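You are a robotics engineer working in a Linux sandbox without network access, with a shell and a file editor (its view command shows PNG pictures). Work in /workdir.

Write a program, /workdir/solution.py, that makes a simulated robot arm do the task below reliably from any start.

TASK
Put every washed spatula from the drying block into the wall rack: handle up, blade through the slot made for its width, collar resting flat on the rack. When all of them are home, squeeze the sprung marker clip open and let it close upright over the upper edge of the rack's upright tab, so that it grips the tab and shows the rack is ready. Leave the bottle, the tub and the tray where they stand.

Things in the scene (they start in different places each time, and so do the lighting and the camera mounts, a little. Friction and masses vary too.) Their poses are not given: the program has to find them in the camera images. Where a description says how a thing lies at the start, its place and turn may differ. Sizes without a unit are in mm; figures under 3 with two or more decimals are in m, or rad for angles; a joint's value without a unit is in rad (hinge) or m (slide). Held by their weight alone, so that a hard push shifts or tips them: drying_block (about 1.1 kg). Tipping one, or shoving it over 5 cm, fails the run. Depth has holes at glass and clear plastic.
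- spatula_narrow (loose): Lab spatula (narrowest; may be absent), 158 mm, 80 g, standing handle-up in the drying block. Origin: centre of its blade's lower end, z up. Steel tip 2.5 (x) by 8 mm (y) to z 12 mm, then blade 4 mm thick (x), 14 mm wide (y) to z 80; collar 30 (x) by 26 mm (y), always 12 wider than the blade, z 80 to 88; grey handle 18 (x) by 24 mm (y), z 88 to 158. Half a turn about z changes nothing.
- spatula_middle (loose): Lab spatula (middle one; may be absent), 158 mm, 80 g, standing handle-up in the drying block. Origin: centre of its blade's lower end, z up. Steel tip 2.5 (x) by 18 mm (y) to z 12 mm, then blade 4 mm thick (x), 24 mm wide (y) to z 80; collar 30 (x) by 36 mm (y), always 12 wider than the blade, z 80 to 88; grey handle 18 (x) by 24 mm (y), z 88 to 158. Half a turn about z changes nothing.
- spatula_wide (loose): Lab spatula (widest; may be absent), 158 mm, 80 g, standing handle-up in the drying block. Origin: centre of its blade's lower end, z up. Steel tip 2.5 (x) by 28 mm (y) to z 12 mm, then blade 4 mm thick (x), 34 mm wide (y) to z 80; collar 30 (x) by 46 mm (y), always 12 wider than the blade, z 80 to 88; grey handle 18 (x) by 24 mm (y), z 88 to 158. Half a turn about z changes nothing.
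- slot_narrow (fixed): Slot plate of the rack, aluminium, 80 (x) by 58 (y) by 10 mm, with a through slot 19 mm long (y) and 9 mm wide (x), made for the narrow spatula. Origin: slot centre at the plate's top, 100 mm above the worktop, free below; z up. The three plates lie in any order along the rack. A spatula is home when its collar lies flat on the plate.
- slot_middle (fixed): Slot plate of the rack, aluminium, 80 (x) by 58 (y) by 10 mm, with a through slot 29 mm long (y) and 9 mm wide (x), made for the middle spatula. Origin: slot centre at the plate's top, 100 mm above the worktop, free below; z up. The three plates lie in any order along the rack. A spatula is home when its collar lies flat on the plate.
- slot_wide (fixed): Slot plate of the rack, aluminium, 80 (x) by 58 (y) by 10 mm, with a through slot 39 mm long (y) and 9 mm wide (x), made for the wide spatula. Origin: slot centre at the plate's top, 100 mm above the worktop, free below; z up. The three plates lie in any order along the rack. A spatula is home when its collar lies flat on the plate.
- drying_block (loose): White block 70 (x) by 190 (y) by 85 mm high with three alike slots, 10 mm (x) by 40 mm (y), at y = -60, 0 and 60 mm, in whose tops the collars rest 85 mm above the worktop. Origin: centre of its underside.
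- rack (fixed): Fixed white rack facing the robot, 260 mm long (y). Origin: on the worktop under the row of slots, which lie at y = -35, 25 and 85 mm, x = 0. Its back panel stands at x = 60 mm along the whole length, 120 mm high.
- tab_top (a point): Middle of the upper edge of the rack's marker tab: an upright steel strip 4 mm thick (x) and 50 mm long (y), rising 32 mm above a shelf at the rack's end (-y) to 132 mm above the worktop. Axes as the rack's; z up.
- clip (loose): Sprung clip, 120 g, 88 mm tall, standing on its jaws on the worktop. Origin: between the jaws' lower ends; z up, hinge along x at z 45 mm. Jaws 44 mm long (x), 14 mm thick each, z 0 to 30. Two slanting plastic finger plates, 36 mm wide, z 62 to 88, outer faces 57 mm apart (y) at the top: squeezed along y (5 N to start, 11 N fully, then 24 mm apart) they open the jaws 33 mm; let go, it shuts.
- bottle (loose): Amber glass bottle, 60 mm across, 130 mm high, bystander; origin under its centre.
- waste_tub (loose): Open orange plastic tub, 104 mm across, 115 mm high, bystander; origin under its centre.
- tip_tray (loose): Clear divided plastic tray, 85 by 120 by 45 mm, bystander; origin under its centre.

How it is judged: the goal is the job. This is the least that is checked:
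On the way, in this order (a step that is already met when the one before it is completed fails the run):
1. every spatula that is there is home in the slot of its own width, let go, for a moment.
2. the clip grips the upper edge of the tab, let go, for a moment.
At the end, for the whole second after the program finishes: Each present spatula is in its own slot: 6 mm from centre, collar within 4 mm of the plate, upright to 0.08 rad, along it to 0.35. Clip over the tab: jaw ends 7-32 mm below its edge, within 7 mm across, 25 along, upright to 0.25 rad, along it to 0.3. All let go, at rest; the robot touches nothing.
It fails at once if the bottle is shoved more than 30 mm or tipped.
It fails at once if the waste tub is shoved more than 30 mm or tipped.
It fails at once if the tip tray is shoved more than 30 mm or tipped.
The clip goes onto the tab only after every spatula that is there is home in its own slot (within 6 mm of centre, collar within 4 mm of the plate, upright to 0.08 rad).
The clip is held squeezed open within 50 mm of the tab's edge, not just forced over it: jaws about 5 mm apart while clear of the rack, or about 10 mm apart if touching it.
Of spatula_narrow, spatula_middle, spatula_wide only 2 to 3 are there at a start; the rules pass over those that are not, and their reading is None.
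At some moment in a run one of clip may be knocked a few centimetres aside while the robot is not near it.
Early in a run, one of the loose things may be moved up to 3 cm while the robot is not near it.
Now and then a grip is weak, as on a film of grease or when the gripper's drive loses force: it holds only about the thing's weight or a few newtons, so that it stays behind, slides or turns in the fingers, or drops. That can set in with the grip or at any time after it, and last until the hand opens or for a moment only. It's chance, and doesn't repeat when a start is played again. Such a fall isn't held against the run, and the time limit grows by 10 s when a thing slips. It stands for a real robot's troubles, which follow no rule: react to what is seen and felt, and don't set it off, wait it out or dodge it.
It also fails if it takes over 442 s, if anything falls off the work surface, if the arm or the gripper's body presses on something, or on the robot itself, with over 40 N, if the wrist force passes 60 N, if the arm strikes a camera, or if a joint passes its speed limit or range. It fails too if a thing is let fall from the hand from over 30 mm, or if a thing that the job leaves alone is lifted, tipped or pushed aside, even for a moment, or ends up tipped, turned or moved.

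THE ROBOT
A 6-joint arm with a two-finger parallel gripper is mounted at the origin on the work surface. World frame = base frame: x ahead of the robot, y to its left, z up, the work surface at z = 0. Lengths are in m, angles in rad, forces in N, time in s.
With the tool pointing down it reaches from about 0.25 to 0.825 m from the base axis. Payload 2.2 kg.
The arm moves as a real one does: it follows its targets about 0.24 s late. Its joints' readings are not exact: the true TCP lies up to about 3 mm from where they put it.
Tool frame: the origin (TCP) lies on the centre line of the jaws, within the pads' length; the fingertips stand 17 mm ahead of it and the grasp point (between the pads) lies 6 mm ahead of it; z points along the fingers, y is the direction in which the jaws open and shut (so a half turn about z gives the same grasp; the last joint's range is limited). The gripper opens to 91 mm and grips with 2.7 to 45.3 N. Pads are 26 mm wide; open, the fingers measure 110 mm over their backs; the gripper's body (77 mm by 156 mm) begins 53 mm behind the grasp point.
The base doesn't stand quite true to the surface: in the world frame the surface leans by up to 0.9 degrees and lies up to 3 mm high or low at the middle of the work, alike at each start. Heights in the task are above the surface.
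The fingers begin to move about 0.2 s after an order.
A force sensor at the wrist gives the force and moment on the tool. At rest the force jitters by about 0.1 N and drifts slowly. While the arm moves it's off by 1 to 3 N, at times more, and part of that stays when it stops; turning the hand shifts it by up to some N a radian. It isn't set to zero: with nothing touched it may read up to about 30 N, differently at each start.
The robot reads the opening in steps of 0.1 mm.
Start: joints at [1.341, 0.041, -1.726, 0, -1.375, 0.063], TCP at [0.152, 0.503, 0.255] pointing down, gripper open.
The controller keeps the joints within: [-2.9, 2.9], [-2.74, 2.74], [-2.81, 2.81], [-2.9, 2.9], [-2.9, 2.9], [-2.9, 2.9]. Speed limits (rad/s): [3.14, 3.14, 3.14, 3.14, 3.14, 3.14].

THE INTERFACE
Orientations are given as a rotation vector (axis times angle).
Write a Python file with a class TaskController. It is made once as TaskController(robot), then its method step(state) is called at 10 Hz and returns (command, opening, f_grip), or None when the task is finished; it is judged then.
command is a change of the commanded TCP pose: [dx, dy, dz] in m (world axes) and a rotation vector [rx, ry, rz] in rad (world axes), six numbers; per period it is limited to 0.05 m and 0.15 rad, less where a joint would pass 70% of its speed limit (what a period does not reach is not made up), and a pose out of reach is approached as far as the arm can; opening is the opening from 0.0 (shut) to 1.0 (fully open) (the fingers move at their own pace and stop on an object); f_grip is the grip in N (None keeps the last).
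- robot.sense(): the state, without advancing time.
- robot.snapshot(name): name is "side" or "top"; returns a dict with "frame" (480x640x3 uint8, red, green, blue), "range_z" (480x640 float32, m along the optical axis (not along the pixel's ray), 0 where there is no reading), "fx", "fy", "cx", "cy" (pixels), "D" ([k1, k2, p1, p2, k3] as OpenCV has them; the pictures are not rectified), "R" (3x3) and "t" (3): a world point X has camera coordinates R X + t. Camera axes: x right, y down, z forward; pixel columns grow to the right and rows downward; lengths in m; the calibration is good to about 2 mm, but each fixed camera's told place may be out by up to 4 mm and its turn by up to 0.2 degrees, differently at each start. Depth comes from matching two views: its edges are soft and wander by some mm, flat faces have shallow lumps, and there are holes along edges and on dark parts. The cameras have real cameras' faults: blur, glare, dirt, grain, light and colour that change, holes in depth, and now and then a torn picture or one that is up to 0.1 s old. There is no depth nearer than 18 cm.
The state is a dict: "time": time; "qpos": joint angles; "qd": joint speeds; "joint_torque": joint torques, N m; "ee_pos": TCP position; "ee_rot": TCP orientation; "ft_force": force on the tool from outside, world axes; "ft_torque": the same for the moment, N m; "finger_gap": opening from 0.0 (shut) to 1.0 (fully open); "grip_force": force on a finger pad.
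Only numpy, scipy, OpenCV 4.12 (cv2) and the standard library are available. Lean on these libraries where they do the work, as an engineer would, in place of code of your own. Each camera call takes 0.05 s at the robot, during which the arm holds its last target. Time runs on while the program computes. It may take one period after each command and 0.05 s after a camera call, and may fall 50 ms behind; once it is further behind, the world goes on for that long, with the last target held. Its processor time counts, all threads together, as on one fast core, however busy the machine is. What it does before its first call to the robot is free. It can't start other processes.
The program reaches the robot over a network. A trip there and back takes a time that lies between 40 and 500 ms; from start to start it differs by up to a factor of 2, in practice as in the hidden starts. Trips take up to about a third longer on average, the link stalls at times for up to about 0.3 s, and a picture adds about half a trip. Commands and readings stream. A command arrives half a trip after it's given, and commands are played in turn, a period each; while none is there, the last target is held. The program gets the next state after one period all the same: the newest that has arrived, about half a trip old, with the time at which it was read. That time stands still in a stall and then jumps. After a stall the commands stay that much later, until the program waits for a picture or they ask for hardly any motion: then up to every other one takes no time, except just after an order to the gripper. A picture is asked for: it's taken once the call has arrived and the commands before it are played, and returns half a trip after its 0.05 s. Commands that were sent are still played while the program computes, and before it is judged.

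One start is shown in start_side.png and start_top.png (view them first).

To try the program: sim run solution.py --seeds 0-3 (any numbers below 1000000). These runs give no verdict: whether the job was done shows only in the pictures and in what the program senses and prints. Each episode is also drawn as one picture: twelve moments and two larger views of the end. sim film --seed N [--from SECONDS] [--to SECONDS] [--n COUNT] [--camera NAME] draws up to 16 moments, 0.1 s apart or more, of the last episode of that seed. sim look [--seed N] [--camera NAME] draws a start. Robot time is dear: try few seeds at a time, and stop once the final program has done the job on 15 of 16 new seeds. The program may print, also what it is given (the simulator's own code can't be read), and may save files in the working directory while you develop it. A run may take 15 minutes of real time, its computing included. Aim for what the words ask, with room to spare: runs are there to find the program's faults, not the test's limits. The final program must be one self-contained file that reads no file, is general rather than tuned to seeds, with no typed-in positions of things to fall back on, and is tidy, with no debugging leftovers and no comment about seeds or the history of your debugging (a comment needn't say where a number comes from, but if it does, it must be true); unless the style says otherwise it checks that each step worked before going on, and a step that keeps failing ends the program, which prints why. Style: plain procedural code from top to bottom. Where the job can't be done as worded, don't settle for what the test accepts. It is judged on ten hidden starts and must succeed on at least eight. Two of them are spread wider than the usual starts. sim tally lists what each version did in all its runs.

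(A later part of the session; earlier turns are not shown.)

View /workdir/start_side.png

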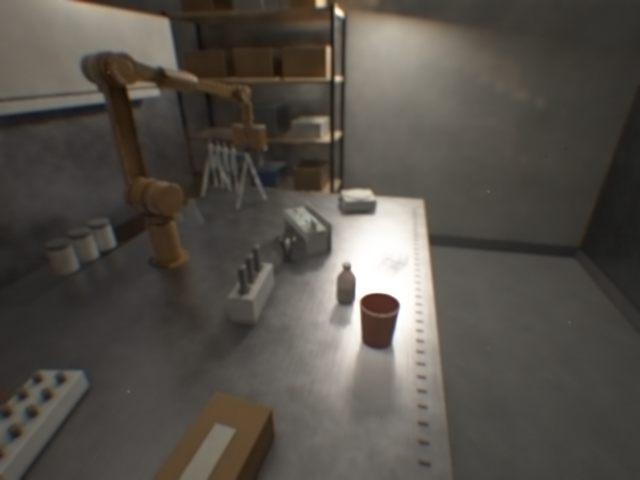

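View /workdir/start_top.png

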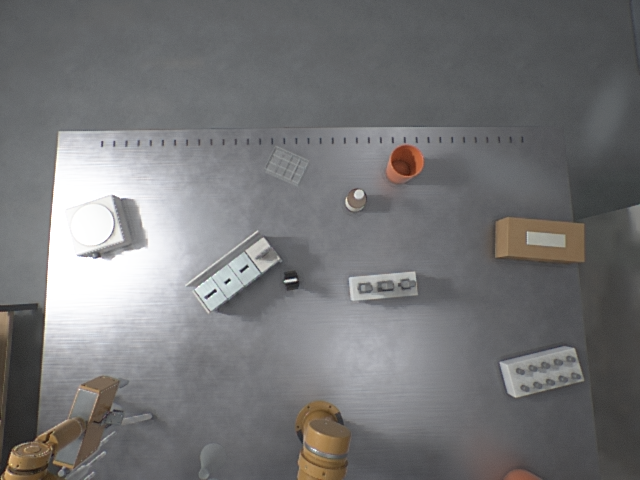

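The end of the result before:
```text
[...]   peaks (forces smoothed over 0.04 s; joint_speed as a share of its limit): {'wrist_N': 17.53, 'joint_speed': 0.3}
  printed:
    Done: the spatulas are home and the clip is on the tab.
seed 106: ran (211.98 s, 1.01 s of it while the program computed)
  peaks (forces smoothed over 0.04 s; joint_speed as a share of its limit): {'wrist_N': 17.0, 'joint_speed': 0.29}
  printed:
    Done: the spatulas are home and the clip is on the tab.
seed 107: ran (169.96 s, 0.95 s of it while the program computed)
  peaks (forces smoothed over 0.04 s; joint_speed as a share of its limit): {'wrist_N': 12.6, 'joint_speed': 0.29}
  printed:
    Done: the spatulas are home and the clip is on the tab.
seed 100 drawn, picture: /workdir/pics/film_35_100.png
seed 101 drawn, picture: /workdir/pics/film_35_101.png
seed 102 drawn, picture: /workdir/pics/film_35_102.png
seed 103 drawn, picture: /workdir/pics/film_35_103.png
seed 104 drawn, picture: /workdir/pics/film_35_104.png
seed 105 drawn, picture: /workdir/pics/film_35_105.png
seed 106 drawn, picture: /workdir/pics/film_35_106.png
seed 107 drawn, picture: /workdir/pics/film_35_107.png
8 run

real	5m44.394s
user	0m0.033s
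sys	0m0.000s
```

```bash
cd /workdir; time sim run solution.py --seeds 108-115 | grep -v drawn
```

```bash
cd /workdir; sim look --seed 100 --camera top; cat > ends.py <<'E'
import cv2,glob,sys,numpy as np,os
ims=[]
for s in range(int(sys.argv[1]),int(sys.argv[2])+1):
    f=max(glob.glob(f'pics/film_*_{s}.png'),key=os.path.getmtime);i=cv2.imread(f)[675:,:600][140:320,90:490]
    i=cv2.resize(i,None,fx=2.2,fy=2.2,interpolation=cv2.INTER_CUBIC);cv2.putText(i,str(s),(5,25),0,.9,(0,0,255),2);ims.append(i)
cv2.imwrite(sys.argv[3],np.vstack([np.hstack(ims[k:k+2]) for k in range(0,len(ims),2)]))
E
python3 ends.py 100 107 pics/e1.png; python3 ends.py 108 115 pics/e2.png
```

View /workdir/pics/e1.png

View /workdir/pics/e2.png

```text
seed 108: ran (164.84 s, 1.21 s of it while the program computed)
  peaks (forces smoothed over 0.04 s; joint_speed as a share of its limit): {'wrist_N': 14.05, 'joint_speed': 0.29}
  printed:
    Done: the spatulas are home and the clip is on the tab.
seed 109: ran (219.02 s, 1.12 s of it while the program computed)
  peaks (forces smoothed over 0.04 s; joint_speed as a share of its limit): {'wrist_N': 13.28, 'joint_speed': 0.29}
  printed:
    Done: the spatulas are home and the clip is on the tab.
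seed 110: ran (241.46 s, 1.13 s of it while the program computed)
  peaks (forces smoothed over 0.04 s; joint_speed as a share of its limit): {'wrist_N': 19.01, 'joint_speed': 0.29}
  printed:
    No firm grip on the middle spatula.
    Done: the spatulas are home and the clip is on the tab.
seed 111: ran (237.28 s, 1.28 s of it while the program computed)
  peaks (forces smoothed over 0.04 s; joint_speed as a share of its limit): {'wrist_N': 14.04, 'joint_speed': 0.29}
  printed:
    No firm grip on the wide spatula.
    Done: the spatulas are home and the clip is on the tab.
seed 112: ran (177.96 s, 1.25 s of it while the program computed)
  peaks (forces smoothed over 0.04 s; joint_speed as a share of its limit): {'wrist_N': 12.44, 'joint_speed': 0.29}
  printed:
    No firm grip on the wide spatula.
    Done: the spatulas are home and the clip is on the tab.
seed 113: ran (172.02 s, 1.18 s of it while the program computed)
  peaks (forces smoothed over 0.04 s; joint_speed as a share of its limit): {'wrist_N': 20.39, 'joint_speed': 0.28}
  printed:
    Done: the spatulas are home and the clip is on the tab.
seed 114: ran (231.97 s, 1.31 s of it while the program computed)
  peaks (forces smoothed over 0.04 s; joint_speed as a share of its limit): {'wrist_N': 13.74, 'joint_speed': 0.29}
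  printed:
    No firm grip on the wide spatula.
    Done: the spatulas are home and the clip is on the tab.
seed 115: ran (212.32 s, 1.19 s of it while the program computed)
  peaks (forces smoothed over 0.04 s; joint_speed as a share of its limit): {'wrist_N': 15.0, 'joint_speed': 0.29}
  printed:
    Done: the spatulas are home and the clip is on the tab.
8 run

real	5m58.585s
user	0m0.035s
sys	0m0.016s
```

```text
picture: /workdir/pics/look_2.png
```

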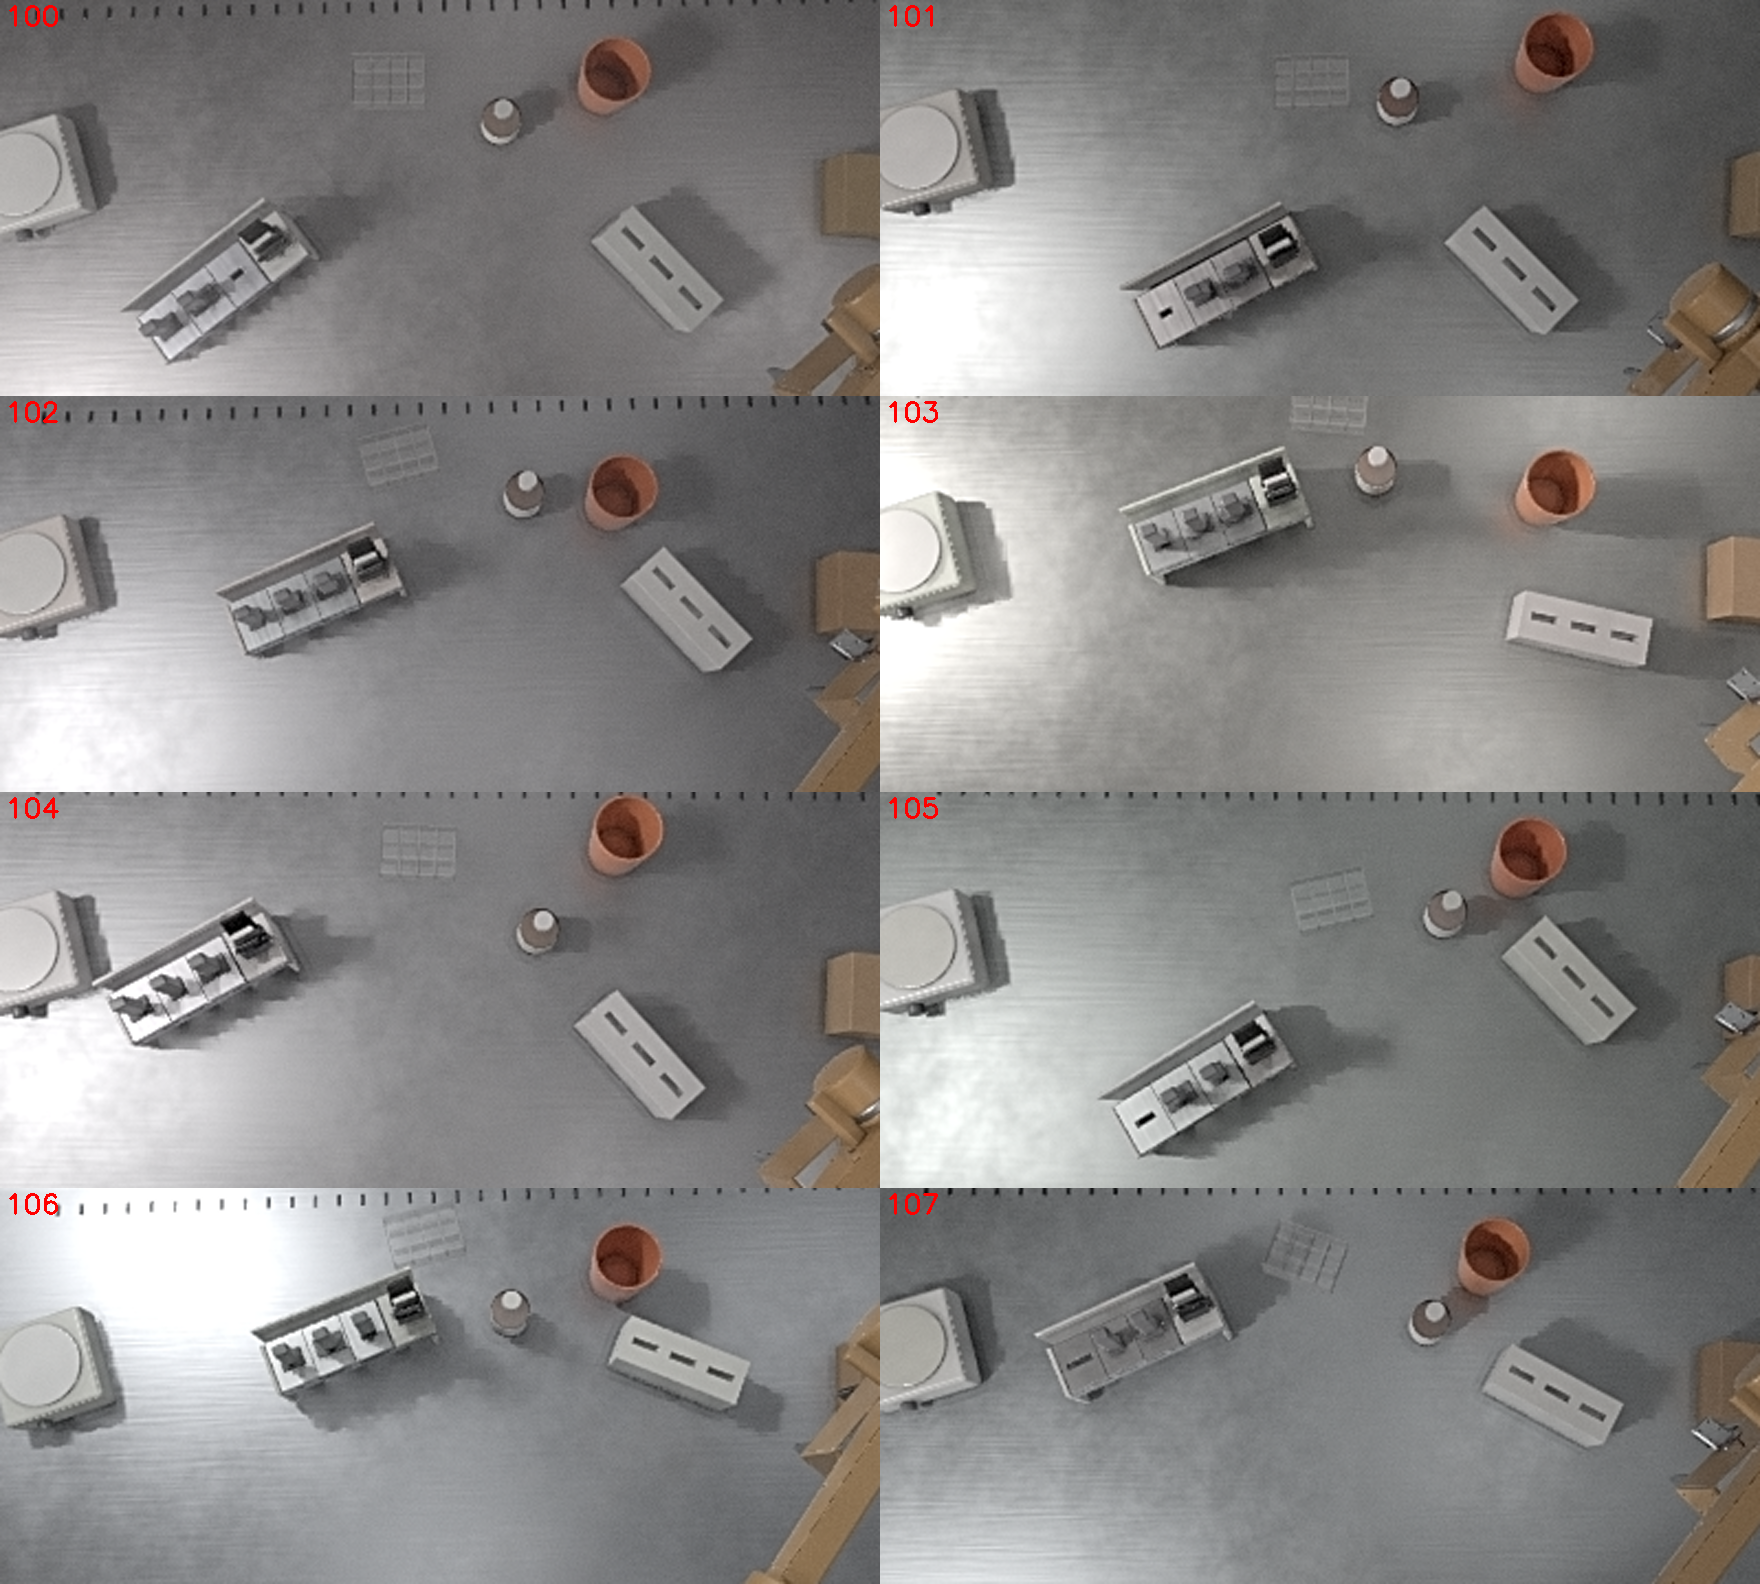

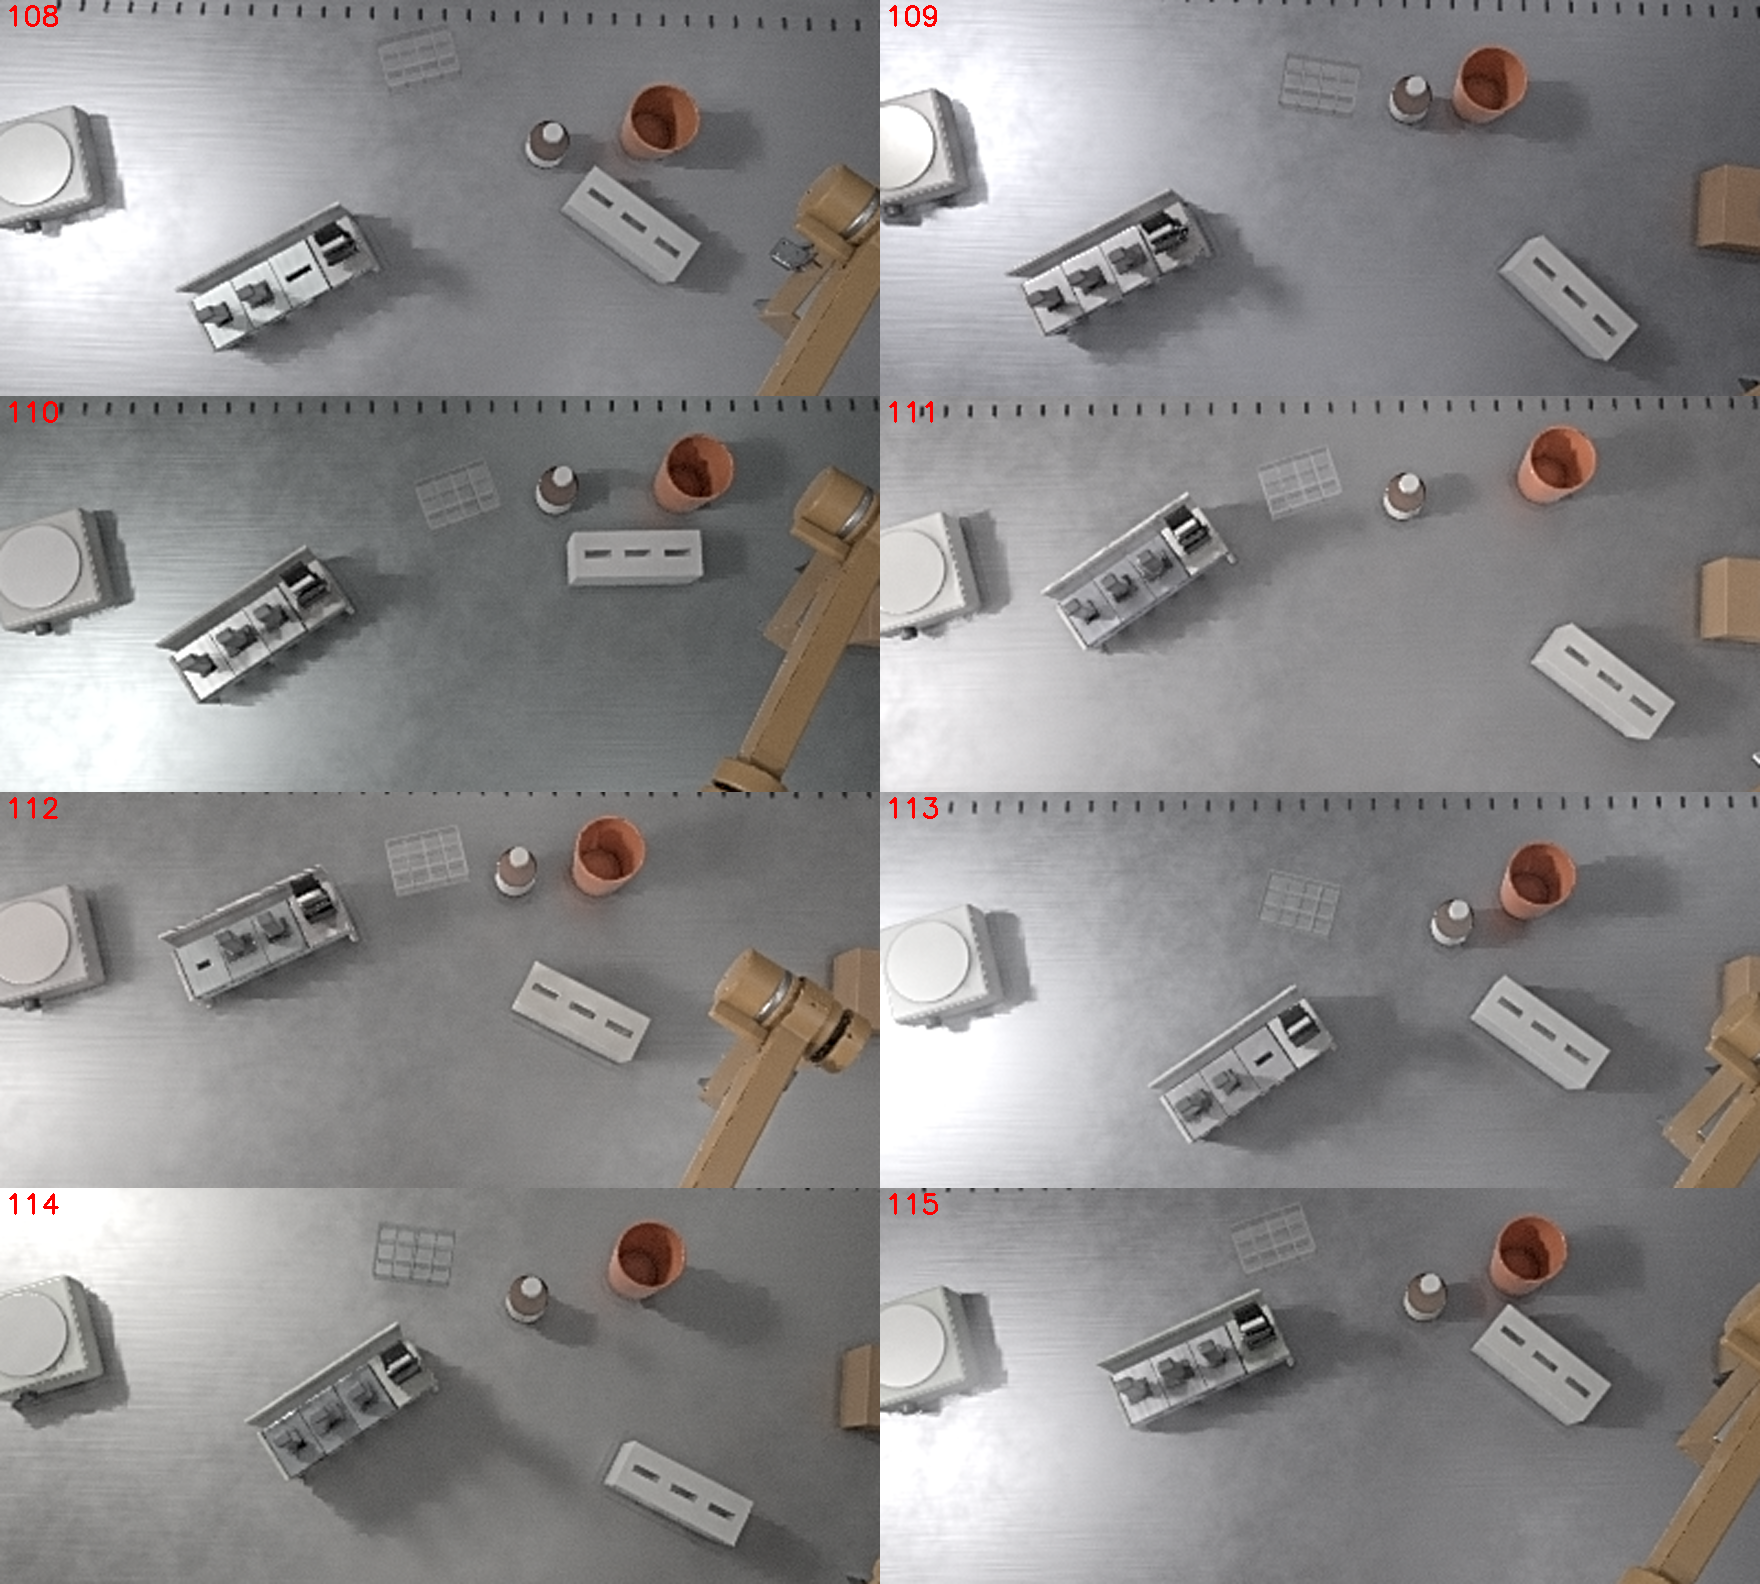

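```bash
cd /workdir; sim tally; for s in 100 101 112 105 113 107 108; do p=$(sim look --seed $s --camera top | awk '{print $2}'); cp $p pics/s$s.png; done; python3 - <<'E'
import cv2,numpy as np
ims=[]
for s,(x,y) in {100:(660,268),101:(632,268),112:(582,218),105:(692,186),113:(662,240),107:(672,205),108:(632,222)}.items():
    i=cv2.imread(f'pics/s{s}.png');k=i.shape[1]/600;u,v=int((x/2.2+90)*k),int((y/2.2+140)*k);r=int(45*k)
    c=cv2.resize(i[v-r:v+r,u-r:u+r+6],(480,450),interpolation=cv2.INTER_CUBIC);cv2.putText(c,str(s),(5,25),0,.9,(0,0,255),2);ims.append(c)
ims.append(ims[0]*0);cv2.imwrite('pics/s.png',np.vstack([np.hstack(ims[:4]),np.hstack(ims[4:])]))
E
grep -n "seed\|debug\|TODO\|open(" solution.py; wc -l solution.py
```

View /workdir/pics/s.png

```text
version 1, cap.py: 2 runs, on seeds 0-1; peak wrist force 0 N, highest fall 0 mm, largest shift of a thing to be left alone 0 mm
version 2, cap.py: 8 runs, on seeds 2-9; peak wrist force 0 N, highest fall 0 mm, largest shift of a thing to be left alone 0 mm
version 3, exp.py: 1 runs, on seeds 1; peak wrist force 24 N, highest fall 0 mm, largest shift of a thing to be left alone 0 mm
version 4, dev.py: 2 runs, on seeds 0-1; peak wrist force 60 N, highest fall 0 mm, largest shift of a thing to be left alone 37 mm
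version 5, dev.py: 3 runs, on seeds 0-2; peak wrist force 36 N, highest fall 0 mm, largest shift of a thing to be left alone 2 mm
version 6, dev.py: 8 runs, on seeds 3-10; peak wrist force 31 N, highest fall 0 mm, largest shift of a thing to be left alone 6 mm
version 7, dev2.py: 1 runs, on seeds 1; peak wrist force 21 N, highest fall 45 mm, largest shift of a thing to be left alone 8 mm
version 8, dev2.py: 1 runs, on seeds 4; peak wrist force 26 N, highest fall 47 mm, largest shift of a thing to be left alone 3 mm
version 9, dev2.py: 1 runs, on seeds 8; peak wrist force 32 N, highest fall 0 mm, largest shift of a thing to be left alone 1 mm
version 10, solution.py as it stands: 16 runs, on seeds 100-115; peak wrist force 20 N, highest fall 0 mm, largest shift of a thing to be left alone 4 mm
847 solution.py
```

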